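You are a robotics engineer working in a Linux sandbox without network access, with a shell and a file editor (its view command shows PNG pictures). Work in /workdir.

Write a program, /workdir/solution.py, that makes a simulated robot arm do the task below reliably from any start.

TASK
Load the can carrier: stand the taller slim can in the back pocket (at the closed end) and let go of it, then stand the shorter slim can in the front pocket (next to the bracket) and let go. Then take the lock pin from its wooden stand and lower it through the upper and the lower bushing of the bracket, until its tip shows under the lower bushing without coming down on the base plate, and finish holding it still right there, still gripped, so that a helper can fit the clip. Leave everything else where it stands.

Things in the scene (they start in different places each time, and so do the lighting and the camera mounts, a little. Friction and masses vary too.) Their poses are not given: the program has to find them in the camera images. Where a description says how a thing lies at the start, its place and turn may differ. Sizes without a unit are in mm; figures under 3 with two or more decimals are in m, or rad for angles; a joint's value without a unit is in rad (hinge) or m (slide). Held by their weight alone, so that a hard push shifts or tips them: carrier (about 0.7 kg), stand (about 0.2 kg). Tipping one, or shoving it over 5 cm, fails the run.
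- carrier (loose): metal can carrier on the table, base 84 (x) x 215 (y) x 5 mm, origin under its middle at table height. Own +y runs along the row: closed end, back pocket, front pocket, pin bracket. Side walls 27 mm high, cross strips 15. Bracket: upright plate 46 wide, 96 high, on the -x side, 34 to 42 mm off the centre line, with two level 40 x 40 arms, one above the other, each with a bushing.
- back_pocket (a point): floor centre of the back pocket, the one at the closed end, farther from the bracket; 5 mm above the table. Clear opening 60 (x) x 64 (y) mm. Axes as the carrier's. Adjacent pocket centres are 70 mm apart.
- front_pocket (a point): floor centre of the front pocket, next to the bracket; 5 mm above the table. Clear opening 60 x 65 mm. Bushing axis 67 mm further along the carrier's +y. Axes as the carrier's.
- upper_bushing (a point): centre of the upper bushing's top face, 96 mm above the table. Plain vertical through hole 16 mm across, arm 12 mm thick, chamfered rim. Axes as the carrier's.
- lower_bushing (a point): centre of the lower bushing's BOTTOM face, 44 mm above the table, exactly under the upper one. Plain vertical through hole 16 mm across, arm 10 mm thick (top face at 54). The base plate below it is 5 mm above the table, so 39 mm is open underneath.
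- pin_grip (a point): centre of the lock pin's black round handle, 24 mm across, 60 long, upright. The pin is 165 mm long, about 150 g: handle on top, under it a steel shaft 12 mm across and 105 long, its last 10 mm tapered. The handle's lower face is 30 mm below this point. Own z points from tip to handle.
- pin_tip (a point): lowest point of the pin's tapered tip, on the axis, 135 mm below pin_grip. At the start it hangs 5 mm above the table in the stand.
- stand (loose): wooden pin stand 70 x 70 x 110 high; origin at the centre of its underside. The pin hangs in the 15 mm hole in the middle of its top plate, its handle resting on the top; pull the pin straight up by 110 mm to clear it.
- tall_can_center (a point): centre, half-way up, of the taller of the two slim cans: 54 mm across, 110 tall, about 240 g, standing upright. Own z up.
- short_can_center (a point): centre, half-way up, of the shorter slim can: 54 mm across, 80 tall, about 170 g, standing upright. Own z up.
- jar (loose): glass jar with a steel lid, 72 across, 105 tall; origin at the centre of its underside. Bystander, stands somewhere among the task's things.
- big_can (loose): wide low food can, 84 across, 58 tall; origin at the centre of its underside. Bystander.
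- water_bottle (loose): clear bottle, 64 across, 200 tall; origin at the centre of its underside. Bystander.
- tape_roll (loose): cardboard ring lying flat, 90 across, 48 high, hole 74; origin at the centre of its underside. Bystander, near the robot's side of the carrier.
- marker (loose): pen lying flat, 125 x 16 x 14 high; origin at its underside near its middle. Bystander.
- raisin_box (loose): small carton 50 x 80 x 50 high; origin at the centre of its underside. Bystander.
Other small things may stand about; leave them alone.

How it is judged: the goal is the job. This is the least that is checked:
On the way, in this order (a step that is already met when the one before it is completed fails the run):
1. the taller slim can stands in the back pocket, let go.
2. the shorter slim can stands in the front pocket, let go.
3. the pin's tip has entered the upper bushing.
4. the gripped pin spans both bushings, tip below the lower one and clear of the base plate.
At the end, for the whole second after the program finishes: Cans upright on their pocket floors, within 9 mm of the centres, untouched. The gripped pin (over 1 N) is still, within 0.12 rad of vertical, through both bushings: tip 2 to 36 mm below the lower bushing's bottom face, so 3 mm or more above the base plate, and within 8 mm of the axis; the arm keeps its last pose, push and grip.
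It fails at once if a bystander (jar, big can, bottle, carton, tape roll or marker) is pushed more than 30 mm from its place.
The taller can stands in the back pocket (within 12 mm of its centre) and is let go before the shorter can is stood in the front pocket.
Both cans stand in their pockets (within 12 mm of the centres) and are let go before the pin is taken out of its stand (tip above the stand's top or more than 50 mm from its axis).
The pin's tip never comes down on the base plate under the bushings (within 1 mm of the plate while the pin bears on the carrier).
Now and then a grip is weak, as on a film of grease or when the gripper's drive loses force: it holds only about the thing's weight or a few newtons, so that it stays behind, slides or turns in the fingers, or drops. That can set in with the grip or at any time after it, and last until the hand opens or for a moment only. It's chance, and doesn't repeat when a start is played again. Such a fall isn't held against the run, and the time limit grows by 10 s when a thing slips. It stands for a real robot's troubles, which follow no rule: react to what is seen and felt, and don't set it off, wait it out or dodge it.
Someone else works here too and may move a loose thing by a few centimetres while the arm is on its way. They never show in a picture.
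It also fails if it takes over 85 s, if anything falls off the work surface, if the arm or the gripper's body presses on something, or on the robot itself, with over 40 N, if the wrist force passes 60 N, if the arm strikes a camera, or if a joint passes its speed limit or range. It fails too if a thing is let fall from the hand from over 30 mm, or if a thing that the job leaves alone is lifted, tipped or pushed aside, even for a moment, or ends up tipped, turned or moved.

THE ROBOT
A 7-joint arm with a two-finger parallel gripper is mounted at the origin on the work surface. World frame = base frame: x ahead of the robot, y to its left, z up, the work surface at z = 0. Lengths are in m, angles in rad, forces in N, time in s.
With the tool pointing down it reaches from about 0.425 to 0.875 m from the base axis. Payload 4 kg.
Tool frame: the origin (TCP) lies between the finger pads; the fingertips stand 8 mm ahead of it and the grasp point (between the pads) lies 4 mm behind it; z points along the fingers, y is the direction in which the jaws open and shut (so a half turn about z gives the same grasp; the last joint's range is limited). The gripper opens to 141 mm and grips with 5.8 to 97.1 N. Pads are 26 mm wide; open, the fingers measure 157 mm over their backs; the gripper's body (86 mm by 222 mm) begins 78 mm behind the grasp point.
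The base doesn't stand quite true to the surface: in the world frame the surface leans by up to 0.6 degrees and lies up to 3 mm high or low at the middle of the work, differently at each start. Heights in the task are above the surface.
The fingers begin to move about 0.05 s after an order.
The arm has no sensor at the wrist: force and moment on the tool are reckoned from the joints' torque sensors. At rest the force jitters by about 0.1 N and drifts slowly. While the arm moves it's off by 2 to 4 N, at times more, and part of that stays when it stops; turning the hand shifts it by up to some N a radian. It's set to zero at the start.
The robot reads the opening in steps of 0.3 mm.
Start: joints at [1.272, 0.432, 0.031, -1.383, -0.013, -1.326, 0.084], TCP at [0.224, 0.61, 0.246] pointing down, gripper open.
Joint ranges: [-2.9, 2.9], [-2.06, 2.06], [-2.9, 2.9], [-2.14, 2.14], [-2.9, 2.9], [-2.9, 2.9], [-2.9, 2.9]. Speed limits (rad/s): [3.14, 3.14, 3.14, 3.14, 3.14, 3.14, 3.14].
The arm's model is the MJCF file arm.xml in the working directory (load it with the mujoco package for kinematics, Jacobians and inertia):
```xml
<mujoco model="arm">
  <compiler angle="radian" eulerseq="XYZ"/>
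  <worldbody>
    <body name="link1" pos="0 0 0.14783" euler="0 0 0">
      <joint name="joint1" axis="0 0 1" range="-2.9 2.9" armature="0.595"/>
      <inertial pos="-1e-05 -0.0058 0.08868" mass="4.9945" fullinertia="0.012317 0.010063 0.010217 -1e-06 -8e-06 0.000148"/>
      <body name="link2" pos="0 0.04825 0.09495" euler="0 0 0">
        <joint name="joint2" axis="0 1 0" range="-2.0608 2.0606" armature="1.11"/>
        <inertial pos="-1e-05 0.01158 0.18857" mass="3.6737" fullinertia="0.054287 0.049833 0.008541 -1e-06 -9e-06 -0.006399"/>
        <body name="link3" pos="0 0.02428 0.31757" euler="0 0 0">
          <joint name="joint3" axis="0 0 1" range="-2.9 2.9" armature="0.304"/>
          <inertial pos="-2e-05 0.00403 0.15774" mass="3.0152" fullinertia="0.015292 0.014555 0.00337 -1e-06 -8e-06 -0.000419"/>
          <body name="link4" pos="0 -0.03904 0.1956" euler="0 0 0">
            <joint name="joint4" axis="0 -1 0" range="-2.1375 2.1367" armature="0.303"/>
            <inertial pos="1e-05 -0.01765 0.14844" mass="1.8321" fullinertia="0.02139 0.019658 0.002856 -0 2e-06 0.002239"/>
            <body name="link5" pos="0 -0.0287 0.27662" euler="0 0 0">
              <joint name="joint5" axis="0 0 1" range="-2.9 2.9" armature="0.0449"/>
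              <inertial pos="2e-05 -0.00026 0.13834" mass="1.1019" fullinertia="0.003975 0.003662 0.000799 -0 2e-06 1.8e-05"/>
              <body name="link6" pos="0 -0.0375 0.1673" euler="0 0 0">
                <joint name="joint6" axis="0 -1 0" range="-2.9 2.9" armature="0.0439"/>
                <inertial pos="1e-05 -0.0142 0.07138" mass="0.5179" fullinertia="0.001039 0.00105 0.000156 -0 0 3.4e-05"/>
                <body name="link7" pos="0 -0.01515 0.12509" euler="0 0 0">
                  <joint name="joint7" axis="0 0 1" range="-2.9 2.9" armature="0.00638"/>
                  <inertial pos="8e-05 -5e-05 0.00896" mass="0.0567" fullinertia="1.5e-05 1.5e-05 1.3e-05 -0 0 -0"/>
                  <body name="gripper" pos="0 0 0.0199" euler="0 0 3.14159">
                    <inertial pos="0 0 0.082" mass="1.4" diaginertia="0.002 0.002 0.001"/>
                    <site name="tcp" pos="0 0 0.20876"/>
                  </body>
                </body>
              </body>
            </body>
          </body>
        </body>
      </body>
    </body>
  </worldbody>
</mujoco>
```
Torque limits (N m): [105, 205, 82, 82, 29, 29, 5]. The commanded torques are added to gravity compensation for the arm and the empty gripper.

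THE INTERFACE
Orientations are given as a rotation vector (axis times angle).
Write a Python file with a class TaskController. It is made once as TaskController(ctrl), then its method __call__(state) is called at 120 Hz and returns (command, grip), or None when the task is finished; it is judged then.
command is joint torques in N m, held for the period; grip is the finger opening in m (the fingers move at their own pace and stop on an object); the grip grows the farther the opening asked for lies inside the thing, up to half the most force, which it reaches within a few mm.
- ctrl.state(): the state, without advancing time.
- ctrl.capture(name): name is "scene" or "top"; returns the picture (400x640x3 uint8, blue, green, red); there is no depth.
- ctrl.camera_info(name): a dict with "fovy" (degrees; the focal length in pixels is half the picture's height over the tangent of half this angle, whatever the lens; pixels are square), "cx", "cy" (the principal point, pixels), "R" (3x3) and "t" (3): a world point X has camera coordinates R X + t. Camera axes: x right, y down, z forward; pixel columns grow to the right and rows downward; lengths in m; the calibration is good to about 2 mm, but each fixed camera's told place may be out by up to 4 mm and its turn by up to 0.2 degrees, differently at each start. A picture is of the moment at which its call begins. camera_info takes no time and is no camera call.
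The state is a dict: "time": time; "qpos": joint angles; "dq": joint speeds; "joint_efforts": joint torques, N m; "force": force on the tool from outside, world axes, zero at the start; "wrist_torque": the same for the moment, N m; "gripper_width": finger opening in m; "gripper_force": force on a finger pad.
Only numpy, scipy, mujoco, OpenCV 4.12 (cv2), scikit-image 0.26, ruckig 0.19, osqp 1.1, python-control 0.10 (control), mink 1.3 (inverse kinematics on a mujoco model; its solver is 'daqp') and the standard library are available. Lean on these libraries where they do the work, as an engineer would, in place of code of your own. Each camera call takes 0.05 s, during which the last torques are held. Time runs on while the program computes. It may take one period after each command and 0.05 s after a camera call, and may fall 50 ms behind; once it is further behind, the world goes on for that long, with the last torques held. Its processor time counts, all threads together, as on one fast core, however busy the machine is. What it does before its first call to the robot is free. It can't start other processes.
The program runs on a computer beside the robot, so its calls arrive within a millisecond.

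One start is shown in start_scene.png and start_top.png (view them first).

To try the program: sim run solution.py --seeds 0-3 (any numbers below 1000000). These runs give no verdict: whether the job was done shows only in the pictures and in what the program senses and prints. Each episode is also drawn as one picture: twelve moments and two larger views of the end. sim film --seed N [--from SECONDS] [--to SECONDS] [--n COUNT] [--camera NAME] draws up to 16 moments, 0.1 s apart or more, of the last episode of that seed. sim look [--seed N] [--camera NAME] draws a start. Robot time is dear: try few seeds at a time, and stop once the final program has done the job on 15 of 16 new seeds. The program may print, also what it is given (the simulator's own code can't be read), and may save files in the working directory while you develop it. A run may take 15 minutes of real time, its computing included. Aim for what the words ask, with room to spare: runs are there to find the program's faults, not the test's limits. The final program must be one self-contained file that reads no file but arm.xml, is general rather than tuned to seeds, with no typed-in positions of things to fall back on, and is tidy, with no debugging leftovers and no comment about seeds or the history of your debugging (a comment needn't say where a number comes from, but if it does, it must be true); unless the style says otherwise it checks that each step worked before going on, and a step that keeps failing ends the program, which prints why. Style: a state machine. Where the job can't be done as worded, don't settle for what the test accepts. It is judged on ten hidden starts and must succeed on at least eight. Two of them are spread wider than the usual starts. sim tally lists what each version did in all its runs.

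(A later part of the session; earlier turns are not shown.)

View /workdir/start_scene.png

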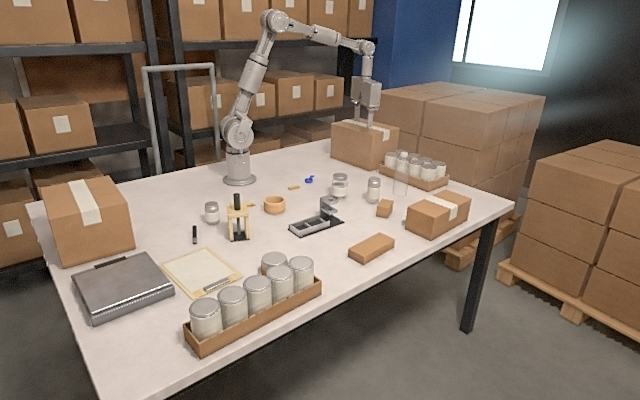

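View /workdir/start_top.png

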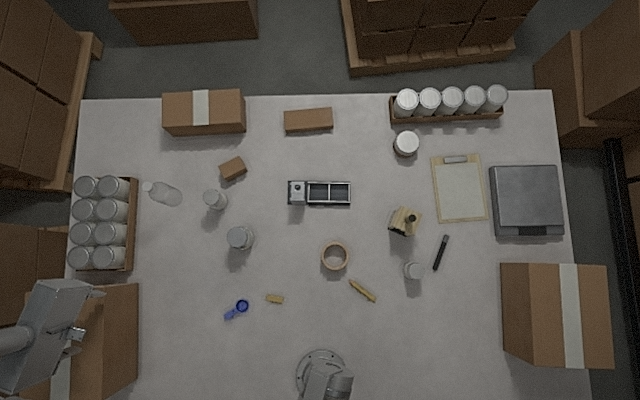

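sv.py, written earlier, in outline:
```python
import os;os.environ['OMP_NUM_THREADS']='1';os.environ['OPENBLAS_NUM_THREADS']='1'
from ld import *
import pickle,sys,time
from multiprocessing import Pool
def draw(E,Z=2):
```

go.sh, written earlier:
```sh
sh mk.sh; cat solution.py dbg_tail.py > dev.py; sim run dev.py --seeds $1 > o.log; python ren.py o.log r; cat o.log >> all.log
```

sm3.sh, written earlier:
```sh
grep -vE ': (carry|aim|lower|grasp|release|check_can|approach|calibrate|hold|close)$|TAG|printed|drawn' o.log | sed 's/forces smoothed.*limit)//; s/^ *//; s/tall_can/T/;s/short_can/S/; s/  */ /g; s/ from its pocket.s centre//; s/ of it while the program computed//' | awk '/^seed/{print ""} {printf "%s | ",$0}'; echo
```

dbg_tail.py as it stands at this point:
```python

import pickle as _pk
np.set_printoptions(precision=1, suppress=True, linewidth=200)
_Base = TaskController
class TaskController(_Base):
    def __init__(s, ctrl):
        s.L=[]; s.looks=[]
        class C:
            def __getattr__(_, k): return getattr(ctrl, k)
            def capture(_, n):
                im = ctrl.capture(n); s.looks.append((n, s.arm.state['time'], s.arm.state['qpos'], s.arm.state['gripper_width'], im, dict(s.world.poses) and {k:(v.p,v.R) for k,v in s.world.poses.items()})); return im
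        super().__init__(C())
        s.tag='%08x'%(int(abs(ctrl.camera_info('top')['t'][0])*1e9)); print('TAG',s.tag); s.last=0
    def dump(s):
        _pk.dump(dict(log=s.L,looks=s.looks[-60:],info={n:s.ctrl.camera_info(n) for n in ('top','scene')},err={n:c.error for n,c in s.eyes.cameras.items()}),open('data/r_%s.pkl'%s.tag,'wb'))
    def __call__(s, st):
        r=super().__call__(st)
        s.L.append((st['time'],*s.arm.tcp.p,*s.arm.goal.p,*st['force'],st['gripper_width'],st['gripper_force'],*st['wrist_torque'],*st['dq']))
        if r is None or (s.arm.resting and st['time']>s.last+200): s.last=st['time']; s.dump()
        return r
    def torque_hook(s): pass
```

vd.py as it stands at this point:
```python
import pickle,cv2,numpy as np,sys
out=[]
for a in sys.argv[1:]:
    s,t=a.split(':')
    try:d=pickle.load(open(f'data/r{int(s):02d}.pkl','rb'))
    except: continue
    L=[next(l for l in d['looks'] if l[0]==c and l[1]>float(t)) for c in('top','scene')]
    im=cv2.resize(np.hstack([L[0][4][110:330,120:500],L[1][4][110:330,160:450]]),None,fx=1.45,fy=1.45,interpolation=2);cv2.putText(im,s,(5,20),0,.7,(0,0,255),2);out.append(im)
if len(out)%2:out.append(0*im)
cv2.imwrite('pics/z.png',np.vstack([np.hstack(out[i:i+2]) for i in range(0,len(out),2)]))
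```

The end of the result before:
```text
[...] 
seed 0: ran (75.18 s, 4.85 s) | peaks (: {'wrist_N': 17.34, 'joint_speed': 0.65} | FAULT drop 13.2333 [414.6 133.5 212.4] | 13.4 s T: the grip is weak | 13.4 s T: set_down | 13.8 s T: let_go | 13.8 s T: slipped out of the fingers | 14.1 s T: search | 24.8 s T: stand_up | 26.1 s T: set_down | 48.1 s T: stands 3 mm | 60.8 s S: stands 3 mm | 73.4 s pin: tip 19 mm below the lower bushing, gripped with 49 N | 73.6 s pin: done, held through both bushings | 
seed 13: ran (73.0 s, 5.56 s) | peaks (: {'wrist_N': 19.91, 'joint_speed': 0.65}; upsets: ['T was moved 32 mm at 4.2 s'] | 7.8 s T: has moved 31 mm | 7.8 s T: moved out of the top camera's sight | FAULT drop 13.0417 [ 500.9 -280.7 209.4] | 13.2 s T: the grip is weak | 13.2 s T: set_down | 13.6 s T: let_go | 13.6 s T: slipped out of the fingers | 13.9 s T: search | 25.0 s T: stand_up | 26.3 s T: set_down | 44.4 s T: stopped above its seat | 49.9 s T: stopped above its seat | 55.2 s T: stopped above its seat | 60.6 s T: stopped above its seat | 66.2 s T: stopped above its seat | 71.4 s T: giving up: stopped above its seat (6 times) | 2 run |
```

```bash
cd /workdir; python - <<'E'
import re,os,glob
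t=open('all.log').read();b=t[t.rindex('seed 38: ran'):];os.rename('data/r_%s.pkl'%re.search(r'TAG (\w+)',b)[1],'data/r38.pkl')
from sv import *
np.set_printoptions(precision=3,suppress=True)
d=pickle.load(open('data/r38.pkl','rb'));C={c:Camera(d['info'][c]) for c in('top','scene')}
for c in C:C[c].correct(d['err'][c])
out=[]
for l in d['looks']:
    if l[0]=='top' and 33<l[1]<46:print(round(l[1],1),l[5]['pin'][0],l[5]['stand'][0],l[5]['hand'][0])
G=np.array(d['log']);k=(G[:,0]>37.3)&(G[:,0]<37.8);print(G[k][::5,[0,1,2,3,7,8,9,10]])
for t0 in(35,36.6,40.5):
    L=[next(l for l in d['looks'] if l[0]==c and l[1]>t0) for c in C];W=World();E=Eyes(C,W)
    for k,v in L[0][5].items():W.put(k,Pose(*v))
    W.put_robot(L[0][2],L[0][3]);E.pictures=[Picture(C[c],[l[4]]) for c,l in zip(C,L)];out.append(draw(E,3));print(L[0][1])
cv2.imwrite('pics/z.png',np.vstack(out))
E
python vd.py 13:14 13:33 13:41 13:43.2 >/dev/null; cp pics/z.png pics/z13.png; python - <<'E'
import os;os.chdir('/workdir')
from sv import *
d=pickle.load(open('data/r38.pkl','rb'));C={c:Camera(d['info'][c]) for c in('top','scene')}
for c in C:C[c].correct(d['err'][c])
out=[]
for t0 in(35,36.6,40.5):
    L=[next(l for l in d['looks'] if l[0]==c and l[1]>t0) for c in C];W=World();E=Eyes(C,W)
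    for k,v in L[0][5].items():W.put(k,Pose(*v))
    W.put_robot(L[0][2],L[0][3]);E.pictures=[Picture(C[c],[l[4]]) for c,l in zip(C,L)];out.append(draw(E,3))
cv2.imwrite('pics/z.png',np.vstack(out))
E
```

View /workdir/pics/z.png

View /workdir/pics/z13.png

```text
34.3 [0.433 0.334 0.005] [0.433 0.335 0.006] [ 0.58  -0.006  0.234]
34.3 [0.433 0.334 0.005] [0.433 0.335 0.006] [ 0.58  -0.006  0.234]
36.1 [0.433 0.334 0.005] [0.433 0.335 0.006] [0.582 0.073 0.236]
36.1 [0.433 0.334 0.005] [0.433 0.335 0.006] [0.582 0.073 0.236]
37.1 [0.433 0.336 0.004] [0.433 0.335 0.006] [0.435 0.332 0.235]
38.7 [0.433 0.336 0.004] [0.433 0.335 0.006] [0.433 0.335 0.234]
38.7 [0.433 0.336 0.004] [0.433 0.335 0.006] [0.433 0.335 0.234]
39.7 [0.432 0.337 0.003] [0.433 0.335 0.006] [0.433 0.335 0.234]
41.1 [0.432 0.337 0.003] [0.433 0.335 0.006] [0.431 0.338 0.234]
41.1 [0.432 0.337 0.003] [0.433 0.335 0.006] [0.431 0.338 0.234]
42.1 [0.417 0.351 0.003] [0.418 0.347 0.006] [0.433 0.335 0.234]
42.1 [0.417 0.351 0.003] [0.418 0.347 0.006] [0.433 0.335 0.234]
43.0 [0.418 0.349 0.002] [0.418 0.347 0.006] [0.417 0.351 0.235]
[[37.308  0.433  0.336  0.196 -0.731  0.543  1.835  0.054]
 [37.35   0.433  0.336  0.193 -0.158  0.764  2.319  0.054]
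 [37.392  0.433  0.336  0.19  -1.223  1.015  2.269  0.054]
 [37.433  0.433  0.336  0.187  0.012 -0.788  4.64   0.054]
 [37.475  0.433  0.336  0.184 -0.363 -1.068  3.201  0.054]
 [37.517  0.433  0.336  0.18  -0.496  0.159  3.222  0.054]
 [37.558  0.433  0.336  0.177 -1.18   1.489  2.263  0.054]
 [37.6    0.433  0.336  0.174 -4.571  2.654 21.645  0.054]
 [37.642  0.433  0.337  0.174 -4.098  0.032 26.698  0.054]
 [37.683  0.433  0.338  0.174 -2.266  0.323 24.399  0.054]
 [37.725  0.432  0.339  0.174 -1.185  1.62  23.287  0.054]
 [37.767  0.431  0.339  0.174 -2.073  3.097 14.714  0.054]]
36.075
37.0583
41.0833
```

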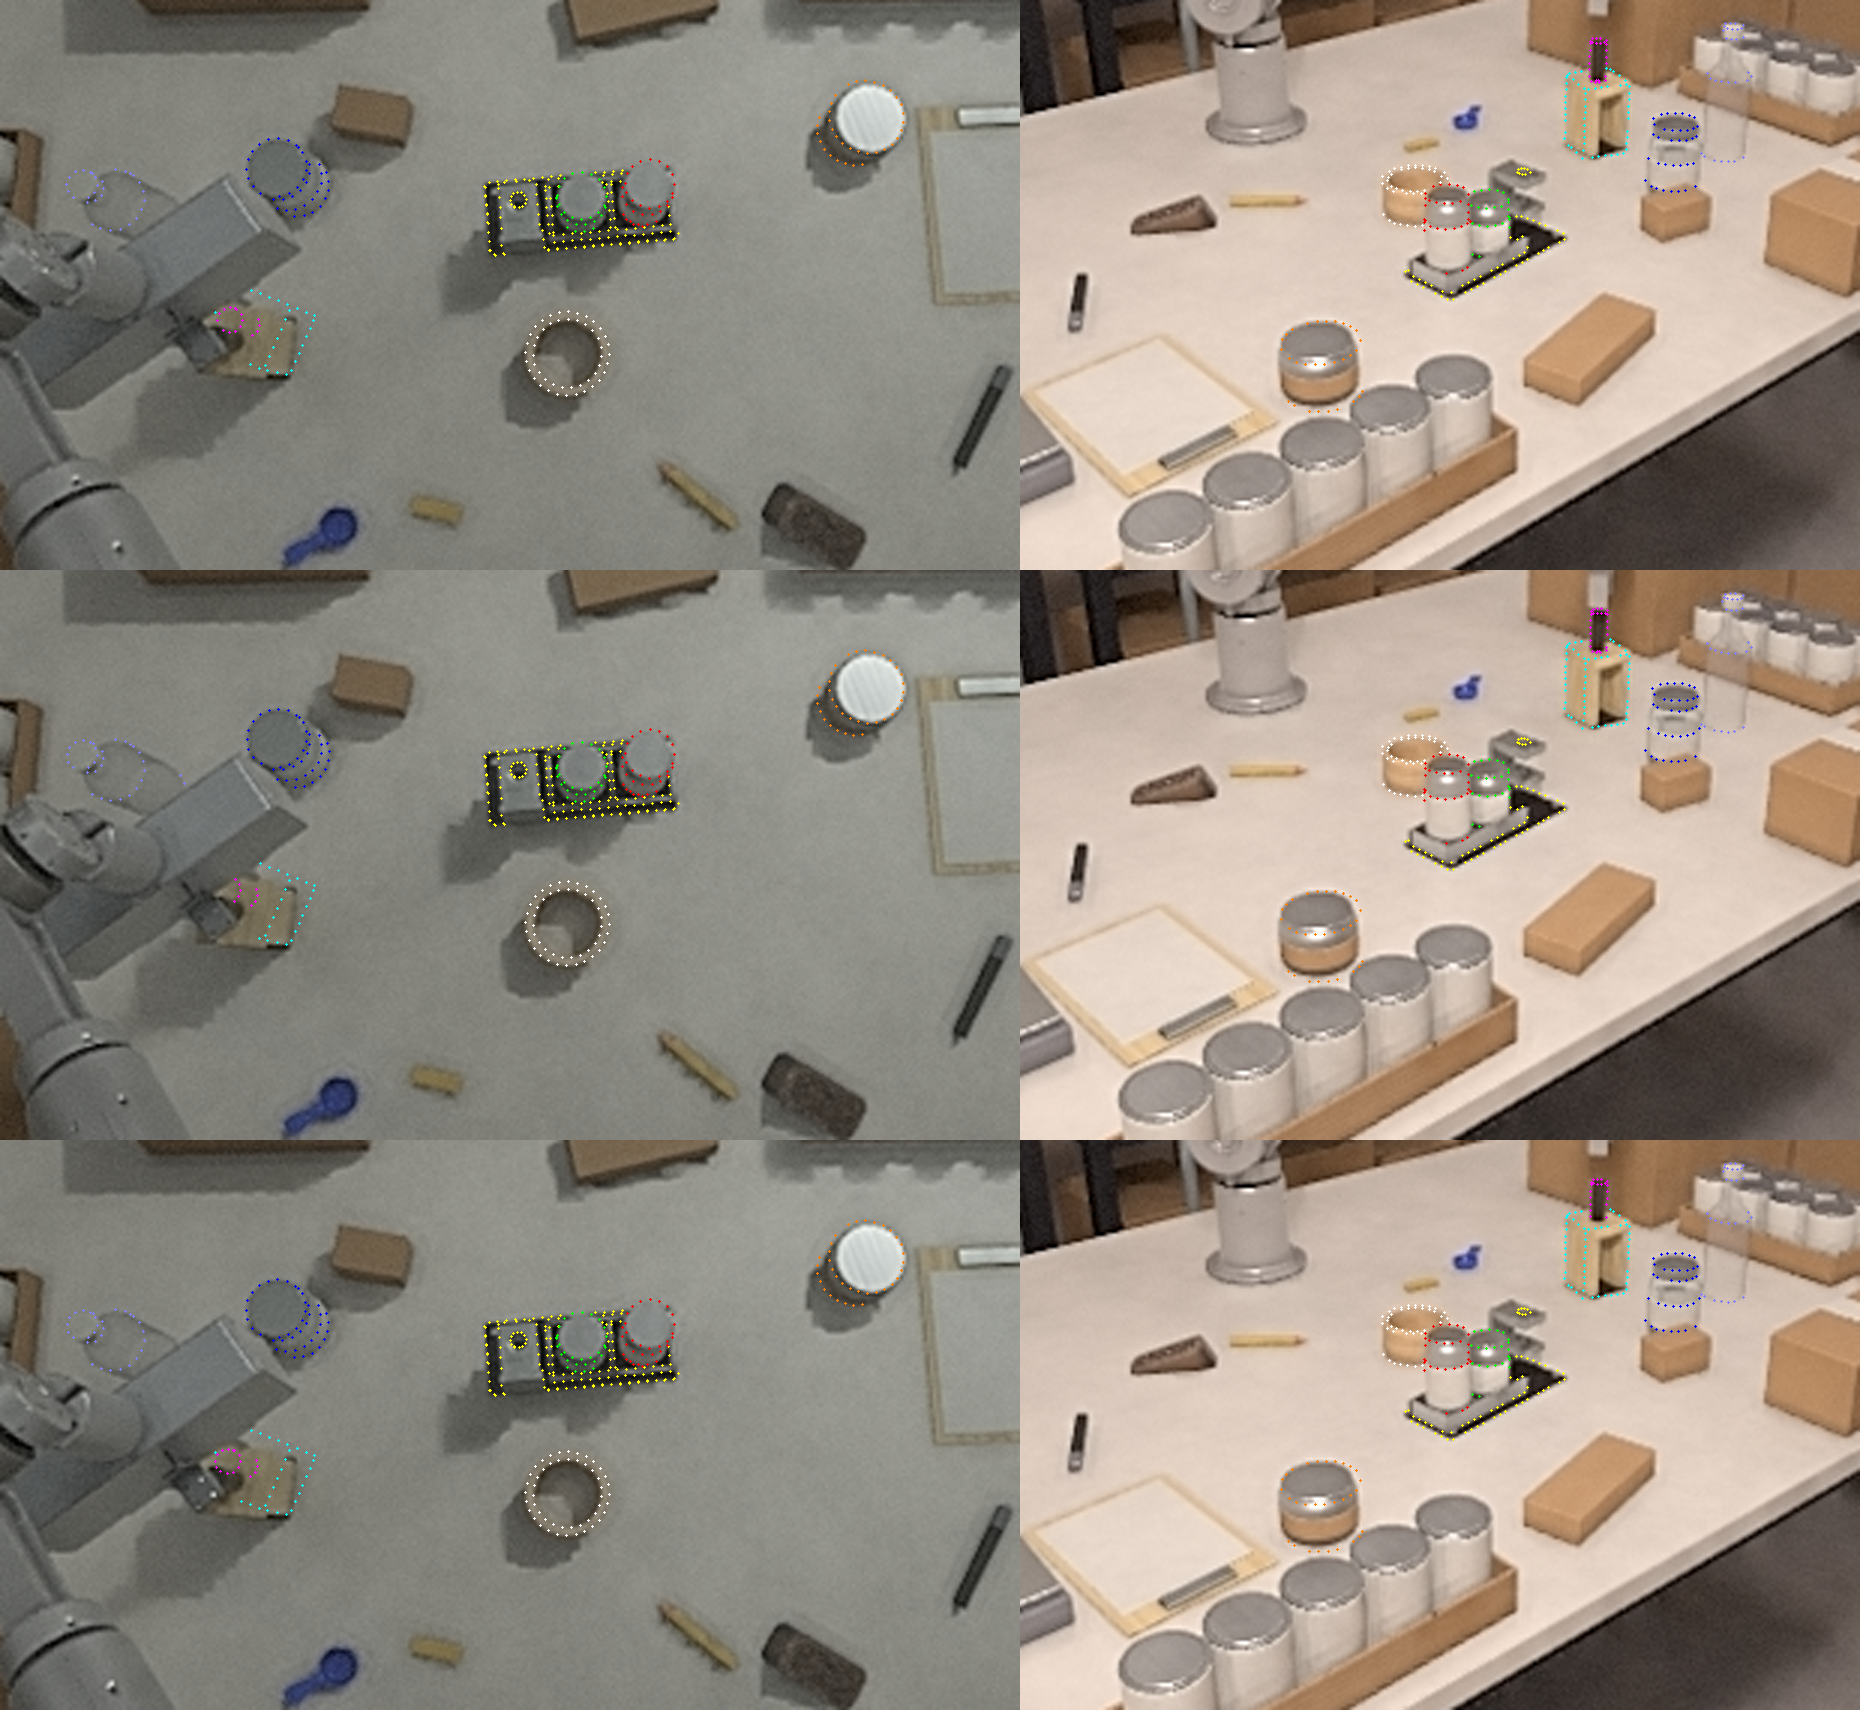

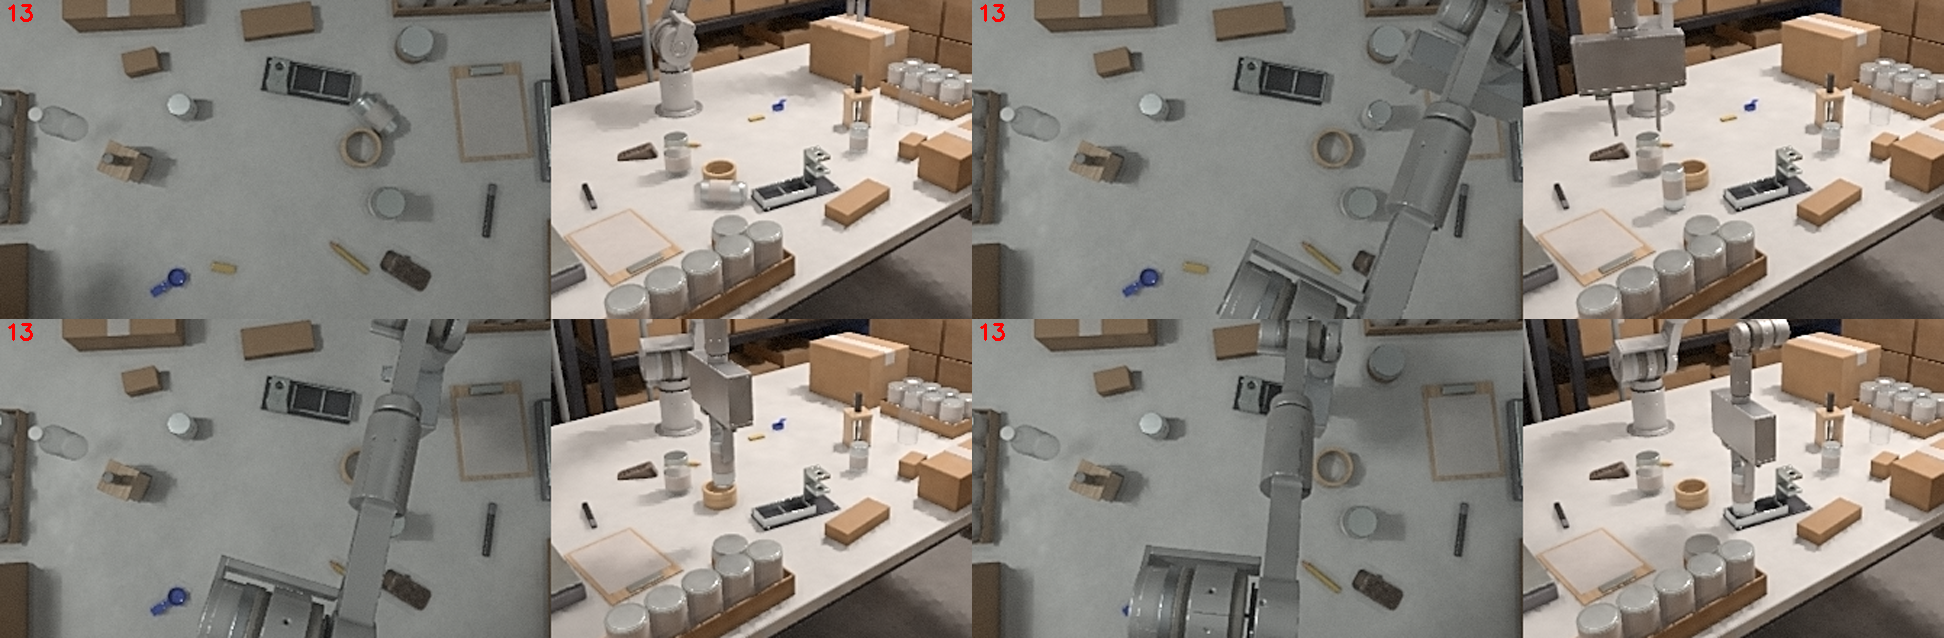

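```bash
cd /workdir && cat p3_eyes.py && cat p2_vision.py
```

```bash
cd /workdir && cat p5_task.py
```

```bash
cd /workdir && cat p0_head.py p1_world.py; cat ld.py sv.py go.sh dbg_tail.py sm3.sh; ls data
```

```text
class Eyes:
    """Finds things in the latest pair of pictures and keeps the World up to date."""
    FOOTPRINT = {"carrier": 0.042, "pin": 0.035, "tall_can": 0.027, "short_can": 0.027, "jar": 0.036,
                 "big_can": 0.042, "bottle": 0.032, "tape_roll": 0.045}
    REACH = (0.33, 0.88)            # where the job's things are sought, from the base axis
    WIDE_REACH = (0.25, 0.99)       # and the rest
    FOUND = 0.45                    # least score of a believable match

    def __init__(self, cameras, world):
        self.cameras = cameras
        self.world = world
        self.pictures = []
        self.hand_views = {name: [] for name in cameras}

    def views(self, name, spacing=0.006):
        """The pictures in which a thing shows, each with its outline there."""
        pairs = [(picture, self.world.outline(name, picture.camera.eye, spacing)) for picture in self.pictures]
        return [(picture, outline) for picture, outline in pairs if len(outline.points)]

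    @staticmethod
    def scores(views, pose, offsets):
        """Mean edge agreement for each offset from pose; a camera that sees little counts for little."""
        total, weight = np.zeros(len(offsets)), 1e-9
        for picture, outline in views:
            camera = picture.camera
            local = (camera.view(pose(outline.points)).astype(np.float32)
                     + (offsets @ camera.view.R.T).astype(np.float32)[:, None])
            pixels = local[..., :2] * (camera.focal / local[..., 2:]) + camera.principal.astype(np.float32)
            count = len(outline.points)
            total += picture.agreement(pixels, camera.draw(outline, pose)[1], outline.polarity) / (count + 20)
            weight += count / (count + 20)
        return total / max(weight, 0.6)

    def snap(self, name, poses, radius, step=0.003):
        """Put a thing at the best match within radius of any of the poses; returns the score."""
        offsets, found = grid(radius, step), []
        for pose in poses:
            self.world.put(name, pose)
            scores = self.scores(self.views(name, 0.009), pose, offsets)
            found.append((scores.max(), pose.shifted(offsets[scores.argmax()])))
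        score, pose = max(found, key=lambda match: match[0])
        self.world.put(name, pose)
        return score

    def fit(self, views, place, steps, spread):
        """The parameters of place(x) that match best: three shifts, then a turn.  steps gives the
        values to try for each, spread how far each is expected from zero.  Returns score and pose."""
        shifts = np.array(list(itertools.product(*steps[:3])))
        axes = np.array([place(np.eye(4)[i]).p - place(np.zeros(4)).p for i in range(3)])
        doubt = np.minimum(0.03 * ((shifts / spread[:3]) ** 2).sum(1), 0.15)
        found = []
        for angle in steps[3]:
            scores = self.scores(views, place(np.array([0, 0, 0, angle])), shifts @ axes) - doubt
            found.append((scores.max() - min(0.03 * (angle / spread[3]) ** 2, 0.15), [*shifts[scores.argmax()], angle]))
        x = np.array(max(found)[1])
        pose = place(fit_edges(views, lambda x: [place(x)] * len(views), x, np.maximum(spread, abs(x))))
        return self.scores(views, pose, np.zeros((1, 3)))[0], pose

    def refine(self, name):
        """Fit the pose of a thing that rests on the table to a fraction of a pixel; returns the score."""
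        start, views = self.world.poses[name], self.views(name, 0.004)
        if not views:
            return 0.0
        both = min(len(outline.points) for _, outline in views) > 20 and len(views) == 2
        round_thing = start.standing and name not in ("carrier", "stand")
        spread = np.array([0.01, 0.01, 0.004 if both else 0.001, 1e-6 if round_thing else 0.05])
        steps = [ticks(0.004, 0.002), ticks(0.004, 0.002), ticks(0.006 if both else 0, 0.002), [0]]
        score, pose = self.fit(views, lambda x: start.shifted(x[:3]).turned(x[3]), steps, spread)
        self.world.put(name, pose)
        return score

    def on_carrier(self, point):
        carrier = self.world.poses.get("carrier")
        return carrier is not None and (abs(carrier.inverse()(point)[:2]) < (0.05, 0.115)).all()

    def riders(self, name):
        """What goes along when a thing is pushed."""
        poses = self.world.poses
        if name == "carrier":
            return [can for can in CANS if can in poses and poses[can].p[2] < 0.02 and self.on_carrier(poses[can].p)]
        return ["stand"] if name == "pin" and level_distance(poses["pin"].p, poses["stand"].p) < 0.01 else []

    def share_seen(self, name):
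        """How much of a thing the top camera sees."""
        eye = self.cameras["top"].eye
        hits, _ = self.world.cast(eye, self.world.poses[name](self.world.surface_points(name)))
        return np.isin(hits, self.world.geoms[name]).mean()

    def follow(self, name, radius=0.055):
        """Find a thing again near where it was.  Returns whether it is believed found;
        if not, its pose stays."""
        old = self.world.poses[name]
        views, offsets = self.views(name, 0.009), grid(radius, 0.003)
        doubt = 0.15 * np.minimum(1, np.linalg.norm(offsets, axis=1) / 0.015)       # most things stay put
        found = []
        for angle in ticks(0.3 if name == "carrier" or not old.standing else 0, 0.05):
            scores = self.scores(views, old.turned(angle), offsets) - doubt
            found.append((scores.max(), old.turned(angle).shifted(offsets[scores.argmax()])))
        riders = self.riders(name)
        self.world.move(name, max(found, key=lambda match: match[0])[1], riders)
        score = self.refine(name)
        # The scene camera alone is poor at depth: it is believed only about a clear move.
        unmoved = np.linalg.norm(self.world.poses[name].p - old.p) < 0.01 and name != "carrier"
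        if score < self.FOUND or unmoved and self.share_seen(name) < 0.5:
            self.world.move(name, old, riders)
        return score >= self.FOUND

    def has_moved(self, name):
        """Whether what shows of a thing matches clearly better somewhere else."""
        offsets = grid(0.045, 0.003)
        scores = self.scores(self.views(name), self.world.poses[name], offsets)
        here = scores[np.linalg.norm(offsets, axis=1) < 0.005].max()
        return scores.max() > max(here + 0.25, self.FOUND)

    def in_sight(self, name):
        """Whether enough of a thing shows to notice a move."""
        return sum(len(outline.points) for _, outline in self.views(name)) > 25

    def find_in_hand(self, name, expected, most_slide):
        """Score and tool-frame pose of a held thing, which between flat pads can only slide and
        swivel about the jaws' axis."""
        tcp = self.world.poses["hand"]
        across = np.cross([0, 1, 0], expected.R[:, 2])

        def place(x):
            return tcp @ Pose(x[0] * across - x[2] * expected.R[:, 2], turn([0, x[3], 0])) @ expected

        self.world.put(name, tcp @ expected)
        steps = [ticks(0.008, 0.002), [0], np.arange(-0.02, most_slide, 0.002), ticks(0.4, 0.025)]
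        score, pose = self.fit(self.views(name, 0.005), place, steps, np.array([0.003, 1, 0.004, 0.015]))
        return score, tcp.inverse() @ pose

    def pin_sag(self, most):
        """How much lower than believed the held pin hangs, from the end of its black handle."""
        picture, pin = self.pictures[1], self.world.poses["pin"]
        near_side = 0.012 * unit(pin.inverse()(picture.camera.eye) * [1, 1, 0])
        sags = np.arange(-0.016, most + 0.003, 0.0005)
        points = near_side + np.outer(0.110 - sags, UP)
        lines = points + np.outer([-0.25, 0, 0.25], np.cross(UP, near_side))[:, None]
        level = np.log(picture.sample(picture.colour, picture.camera.project(pin(lines))).mean((0, 2)) + 10)
        rise = level[12:] - level[:-12]
        rough = np.argmax(rise - level[:-12])       # a step up from the darkest level
        return sags[6 + np.argmax(np.where(abs(np.arange(len(rise)) - rough) <= 10, rise, -np.inf))]

    # ---- calibration

    def note_hand(self):
        for name, picture in zip(self.cameras, self.pictures):
            outline = self.world.outline("hand", picture.camera.eye)
            self.hand_views[name].append((picture, outline, self.world.poses["hand"]))

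    def calibrate(self):
        """Correct each camera's pose so that the hand shows where the joints put it.
        Returns the poorer camera's score."""
        shifts, scores = grid(5, 0.5)[:, :2], []
        for name, camera in self.cameras.items():
            views = [view[:2] for view in self.hand_views[name]]
            poses = [view[2] for view in self.hand_views[name]]
            camera.correct(np.zeros(6))
            total = 0
            for (picture, outline), pose in zip(views, poses):
                pixels, normals = camera.draw(outline, pose)
                total = total + picture.agreement(pixels + shifts[:, None], normals, outline.polarity)
            right, down = shifts[total.argmax()] / camera.focal

            def place(error, camera=camera, poses=poses):
                camera.correct(error)
                return poses

            fit_edges(views, place, [0, 0, 0, -down, right, 0], np.repeat([0.003, 0.002], 3))
            scores.append(total.max() / sum(len(outline.points) for _, outline in views))
        return min(scores)

    # ---- search of the whole table

    def table_grid(self, name, step):
        """Points on the table, and a mask of those at which a thing is sought."""
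        near, far = self.REACH if name in ("carrier", "pin", "jar", *CANS) else self.WIDE_REACH
        x, y = np.meshgrid(np.arange(0.2, 0.87, step), np.arange(-0.6, 0.6, step), indexing="ij")
        radius = np.hypot(x, y)
        height = self.world.poses["carrier"].p[2] if "carrier" in self.world.poses else 0.0
        inside = (radius > near) & (radius < far)
        if name == "dropped":       # leaves out the parked hand
            inside &= abs(y) < 0.53
        return np.dstack([x, y, 0 * x + height]), inside

    @staticmethod
    def peaks(values, points, inside, count, apart):
        values = np.where(inside, values, -np.inf)
        local = inside & (values == maximum_filter(values, apart))
        return points[local][np.argsort(-values[local])[:count]]

    def find_carrier(self):
        top = self.pictures[0]
        points, inside = self.table_grid("carrier", 0.004)
        dark = top.sample(top.colour, top.camera.project(points)).max(2)
        dark = np.clip(0.7 - dark / np.median(dark), 0, 0.3)
        offsets, found = grid(0.06, 0.004), []
        for point in self.peaks(cv2.GaussianBlur(dark, (0, 0), 10), points, inside, 3, 25):
            self.world.put("carrier", Pose.upright(point))
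            views = self.views("carrier", 0.012)[:1]
            for yaw in np.arange(-np.pi, np.pi, 0.08):
                scores = self.scores(views, Pose.upright(point, yaw), offsets)
                found.append((scores.max(), Pose.upright(point + offsets[scores.argmax()], yaw)))
        best = sorted(found, key=lambda match: -match[0])[:6]
        self.snap("carrier", [pose.turned(d) for _, pose in best for d in (-0.03, 0, 0.03)], 0.008, 0.002)
        return self.refine("carrier")

    def candidates(self, name, end):
        """Places where both pictures show something like the upper (1) or lower (-1) end of a round thing."""
        places, inside = self.table_grid(name, 0.005)
        centre = Pose.upright(places[inside].mean(0))
        part = max(SHAPES[name], key=lambda part: end * part.centre[2] + part.size[1])
        views = []
        for picture in self.pictures:
            points, tangents = edge_samples(part, picture.camera.eye - centre.p, 0.25 * part.size[0] + 0.003)
            height = end * points[:, 2]
            keep = height >= height.max() - (0 if picture is self.pictures[0] else 0.05)
            views.append((picture, Outline(points[keep], tangents[keep], np.zeros(keep.sum()))))
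        offsets = places[inside] - centre.p
        scores = np.zeros(inside.shape)
        scores[inside] = self.scores(views[:1], centre, offsets)
        promising = inside & (scores > np.quantile(scores[inside], 0.9))
        scores[promising] += self.scores(views[1:], centre, places[promising] - centre.p)
        return self.peaks(scores, places, promising, 30 if name == "pin" else 14, 7)

    def is_free(self, name, point):
        """Whether a thing could stand at point without overlapping another."""
        if self.on_carrier(point):
            return False
        return all(level_distance(pose.p, point) > self.FOOTPRINT[name] + self.FOOTPRINT[other] - 0.004
                   for other, pose in self.world.poses.items() if other in self.FOOTPRINT and other != name)

    def assign(self, matches):
        """From (score, name, pose) matches give each name a site of its own, for the best total score."""
        names, sites, best = sorted({name for _, name, _ in matches}), [], {}
        for score, name, pose in sorted(matches, key=lambda match: -match[0]):
            site = next((i for i, p in enumerate(sites) if np.linalg.norm(p - pose.p) < 0.056), len(sites))
            if site == len(sites):
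                sites.append(pose.p)
            best.setdefault((names.index(name), site), (score, pose))
        table = np.full((len(names), len(sites) + len(names)), -1.0)
        for cell, (score, _) in best.items():
            table[cell] = score
        for cell in zip(*linear_sum_assignment(table, maximize=True)):
            if cell in best:
                self.world.put(names[cell[0]], best[cell][1])

    def find_round(self, names):
        """Find round things anywhere on the table; returns their scores."""
        self.world.remove(*names)
        matches = []
        for name in names:
            ends = (1, -1) if name == "bottle" else (1,)    # its white cap can vanish against the table
            for point in np.vstack([self.candidates(name, end) for end in ends]):
                if self.is_free(name, point):
                    matches.append((self.snap(name, [Pose.upright(point)], 0.006, 0.002), name, self.world.poses[name]))
                    self.world.remove(name)
        self.assign(matches)
        alike = [name for name in names if name in ("tall_can", "short_can", "jar") and name in self.world.poses]
        if len(alike) > 1:
            self.tell_apart(alike)
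        return {name: self.refine(name) if name in self.world.poses else 0.0 for name in names}

    def tell_apart(self, names):
        """Try each look-alike at each one's site, now that it is known what hides what."""
        sites, matches = {name: self.world.poses[name] for name in names}, []
        for name, site in itertools.product(names, repeat=2):
            self.world.remove(site)
            if name != site:
                self.world.put(site, sites[name])
            matches.append((self.snap(name, [sites[site]], 0.016, 0.002), name, self.world.poses[name]))
            for other in names:
                self.world.put(other, sites[other])
        self.assign(matches)

    def find_stand(self):
        base = self.world.poses.get("pin", NOWHERE).p
        self.snap("stand", [Pose.upright(base, yaw) for yaw in np.arange(0, np.pi / 2, 0.1)], 0.002, 0.002)
        return self.refine("stand")

    def survey(self):
        """Find everything afresh; returns each thing's score."""
        self.world.remove(*self.FOOTPRINT, "stand")
        scores = {"carrier": self.find_carrier(), **self.find_round(["pin"]), "stand": self.find_stand()}
        scores |= self.find_round(["tall_can", "short_can", "jar", "big_can", "tape_roll"])
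        return scores | self.find_round(["bottle"])

    # ---- search for a dropped thing

    def anything_stirs(self, earlier):
        """Whether the table looks different from above than a moment ago."""
        top = self.pictures[0]
        change = cv2.GaussianBlur(abs(cv2.log(top.colour + 25) - cv2.log(earlier[0].colour + 25)).mean(2), (0, 0), 2)
        places, inside = self.table_grid("dropped", 0.006)
        return top.sample(change, top.camera.project(places))[inside].max() > 0.11

    def changed_places(self, earlier, count=8):
        """Where the top picture has gained the most edges since an earlier one."""
        top = self.pictures[0]
        places, inside = self.table_grid("dropped", 0.004)
        pixels = top.camera.project(places + 0.03 * UP)
        now, then = (top.sample(np.hypot(p.gx, p.gy).mean(2), pixels) for p in (top, earlier[0]))
        gain = np.clip(now - 1.3 * cv2.dilate(then, np.ones((3, 3))) - top.NOISE, 0, 0.05)
        return self.peaks(cv2.GaussianBlur(gain, (0, 0), 6), places, inside, count, 15)

    def novelty(self, name, earlier, offsets, spacing):
        """Like scores, but not counting edges that the earlier pictures already had."""
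        pose, views = self.world.poses[name], self.views(name, spacing)
        before = [(earlier[self.pictures.index(picture)], outline) for picture, outline in views]
        return self.scores(views, pose, offsets) - 0.7 * np.maximum(self.scores(before, pose, offsets), 0)

    def find_dropped(self, name, earlier):
        """Find a thing standing or lying where the table has changed; returns the score."""
        radius, slope = (0.0105, -0.06) if name == "pin" else (0.027, 0.0)
        middle = length_of(name) / 2 * UP
        on_side = turn([0, np.pi / 2 + slope, 0])
        lying = Pose(radius * UP - on_side @ middle, on_side)
        offsets, found = grid(0.4 * length_of(name), 0.004), []
        self.world.remove(name)
        for point in self.changed_places(earlier):
            raised = UP * self.on_carrier(point)
            poses = [Pose.upright(point + 0.015 * raised, yaw) @ lying for yaw in np.arange(-np.pi, np.pi, np.pi / 16)]
            for pose in [Pose.upright(point + 0.005 * raised), *poses]:
                self.world.put(name, pose)
                scores = self.novelty(name, earlier, offsets, 0.012)
                self.world.put(name, pose.shifted(offsets[scores.argmax()]))
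                if self.world.clearance([name], ignore=["carrier", "stand"]) > -0.008:
                    found.append((scores.max(), self.world.poses[name]))
        matches = []
        for _, pose in sorted(found, key=lambda match: -match[0])[:10]:
            pivot = Pose.upright(pose(middle))
            self.snap(name, [pivot.turned(angle) @ pivot.inverse() @ pose
                             for angle in ticks(0 if pose.standing else 0.1, 0.05)], 0.006, 0.002)
            self.refine(name)
            matches.append((self.novelty(name, earlier, np.zeros((1, 3)), 0.004)[0], self.world.poses[name]))
        score, pose = max(matches, key=lambda match: match[0], default=(0.0, NOWHERE))
        self.world.put(name, pose)
        return score


# ------------------------------------------------------------------ vision

class Camera:
    def __init__(self, info):
        self.told = Pose(np.array(info["t"]), np.array(info["R"]))
        self.focal = 200 / np.tan(np.radians(info["fovy"]) / 2)
        self.principal = np.array([info["cx"], info["cy"]])
        self.correct(np.zeros(6))

    def correct(self, error):
        """Apply a shift and a turn, in camera axes, to the told pose."""
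        self.error = error
        self.view = Pose(error[:3], turn(error[3:])) @ self.told
        self.eye = self.view.inverse().p

    def project(self, points):
        local = self.view(points)
        return local[..., :2] / local[..., 2:] * self.focal + self.principal

    def draw(self, outline, pose):
        """Pixel positions and unit normals of an outline."""
        pixels = self.project(pose(outline.points))
        along = unit(self.project(pose(outline.points + 0.001 * outline.tangents)) - pixels)
        return pixels, np.c_[-along[:, 1], along[:, 0]]


class Picture:
    """The gradients of one camera picture."""
    NOISE = 0.012       # slope of log brightness per pixel that counts as half an edge

    def __init__(self, camera, frames):
        self.camera = camera
        self.colour = np.mean(frames, axis=0, dtype=np.float32)
        level = cv2.GaussianBlur(cv2.log(self.colour + 25), (5, 5), 0.6)
        self.gx = cv2.Scharr(level, -1, 1, 0, scale=1 / 32)
        self.gy = cv2.Scharr(level, -1, 0, 1, scale=1 / 32)
        mean = np.full((1, 3), 1 / 3, np.float32)
        xx, yy, xy = (cv2.transform(a * b, mean) for a, b in
                      ((self.gx, self.gx), (self.gy, self.gy), (self.gx, self.gy)))
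        energy = cv2.GaussianBlur(xx + yy, (0, 0), 1.6) + self.NOISE ** 2
        self.field = cv2.merge([(xx - yy) / energy, 2 * xy / energy,
                                cv2.transform(self.gx, mean) / np.sqrt(energy),
                                cv2.transform(self.gy, mean) / np.sqrt(energy)])

    @staticmethod
    def sample(image, pixels):
        return cv2.remap(image, pixels.astype(np.float32), None, cv2.INTER_LINEAR)

    def agreement(self, pixels, normals, polarity):
        """For each row of pixels, the sum of how well (about -1 to 1) the picture's edges follow the normals."""
        nx, ny = normals.T
        free = polarity == 0
        weights = np.c_[free * (nx * nx - ny * ny), free * 2 * nx * ny, polarity * nx, polarity * ny]
        return self.sample(self.field, pixels).reshape(len(pixels), -1) @ weights.ravel().astype(np.float32)

    def nearest_edges(self, pixels, normals, polarity, reach):
        """The best edge within reach pixels along each normal, and a weight for it."""
        steps = np.arange(-reach, reach + 0.01, 0.5)
        line = pixels[:, None] + steps[:, None] * normals[:, None]
        slope = (self.sample(self.gx, line) * normals[:, 0, None, None]
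                 + self.sample(self.gy, line) * normals[:, 1, None, None])
        strength = np.where(polarity[:, None] == 0, np.sqrt((slope ** 2).mean(2)), slope.mean(2) * polarity[:, None])
        left, middle, right = strength[:, :-2], strength[:, 1:-1], strength[:, 2:]
        peaks = np.where((middle > left) & (middle >= right), np.maximum(middle, 0), 0)
        best = np.arange(len(pixels)), np.argmax(peaks * np.exp(-(steps[1:-1] / reach) ** 2), axis=1)
        bend = np.maximum(2 * middle[best] - left[best] - right[best], 1e-9)
        offset = steps[1:-1][best[1]] + np.clip(0.25 * (right[best] - left[best]) / bend, -0.25, 0.25)
        return pixels + offset[:, None] * normals, peaks[best] / (peaks[best] + 2 * self.NOISE)


def fit_edges(views, place, start, spread, reaches=(2.0, 1.5, 1.5)):
    """Adjust parameters until outlines lie on the pictures' edges.

    views are (picture, outline) pairs, place(x) gives the thing's pose in each of them, and
    spread is how far from zero each parameter is expected to be."""
    x = np.array(start, float)
    for reach in reaches:
        targets = []
        for (picture, outline), pose in zip(views, place(x)):
            pixels, normals = picture.camera.draw(outline, pose)
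            targets.append((normals, *picture.nearest_edges(pixels, normals, outline.polarity, reach)))

        def misses(x):
            return np.concatenate([((picture.camera.project(pose(outline.points)) - edges) * normals).sum(1)
                                   for (picture, outline), pose, (normals, edges, _) in zip(views, place(x), targets)])

        weight = np.concatenate([target[2] for target in targets])

        def residuals(step):
            miss = misses(x + step * spread)
            return np.r_[weight * miss / (1 + (miss / 0.5) ** 2) ** 0.25, x / spread + step]

        x = x + spread * least_squares(residuals, np.zeros(len(x)), method="lm", ftol=1e-3).x
    place(x)
    return x


def ticks(limit, step):
    count = round(limit / step)
    return step * np.arange(-count, count + 1)


def grid(radius, step):
    """Level offsets that fill a disc."""
    offsets = np.array(list(itertools.product(ticks(radius, step), ticks(radius, step), [0.0])))
    return offsets[np.linalg.norm(offsets, axis=1) <= radius * 1.05]
```

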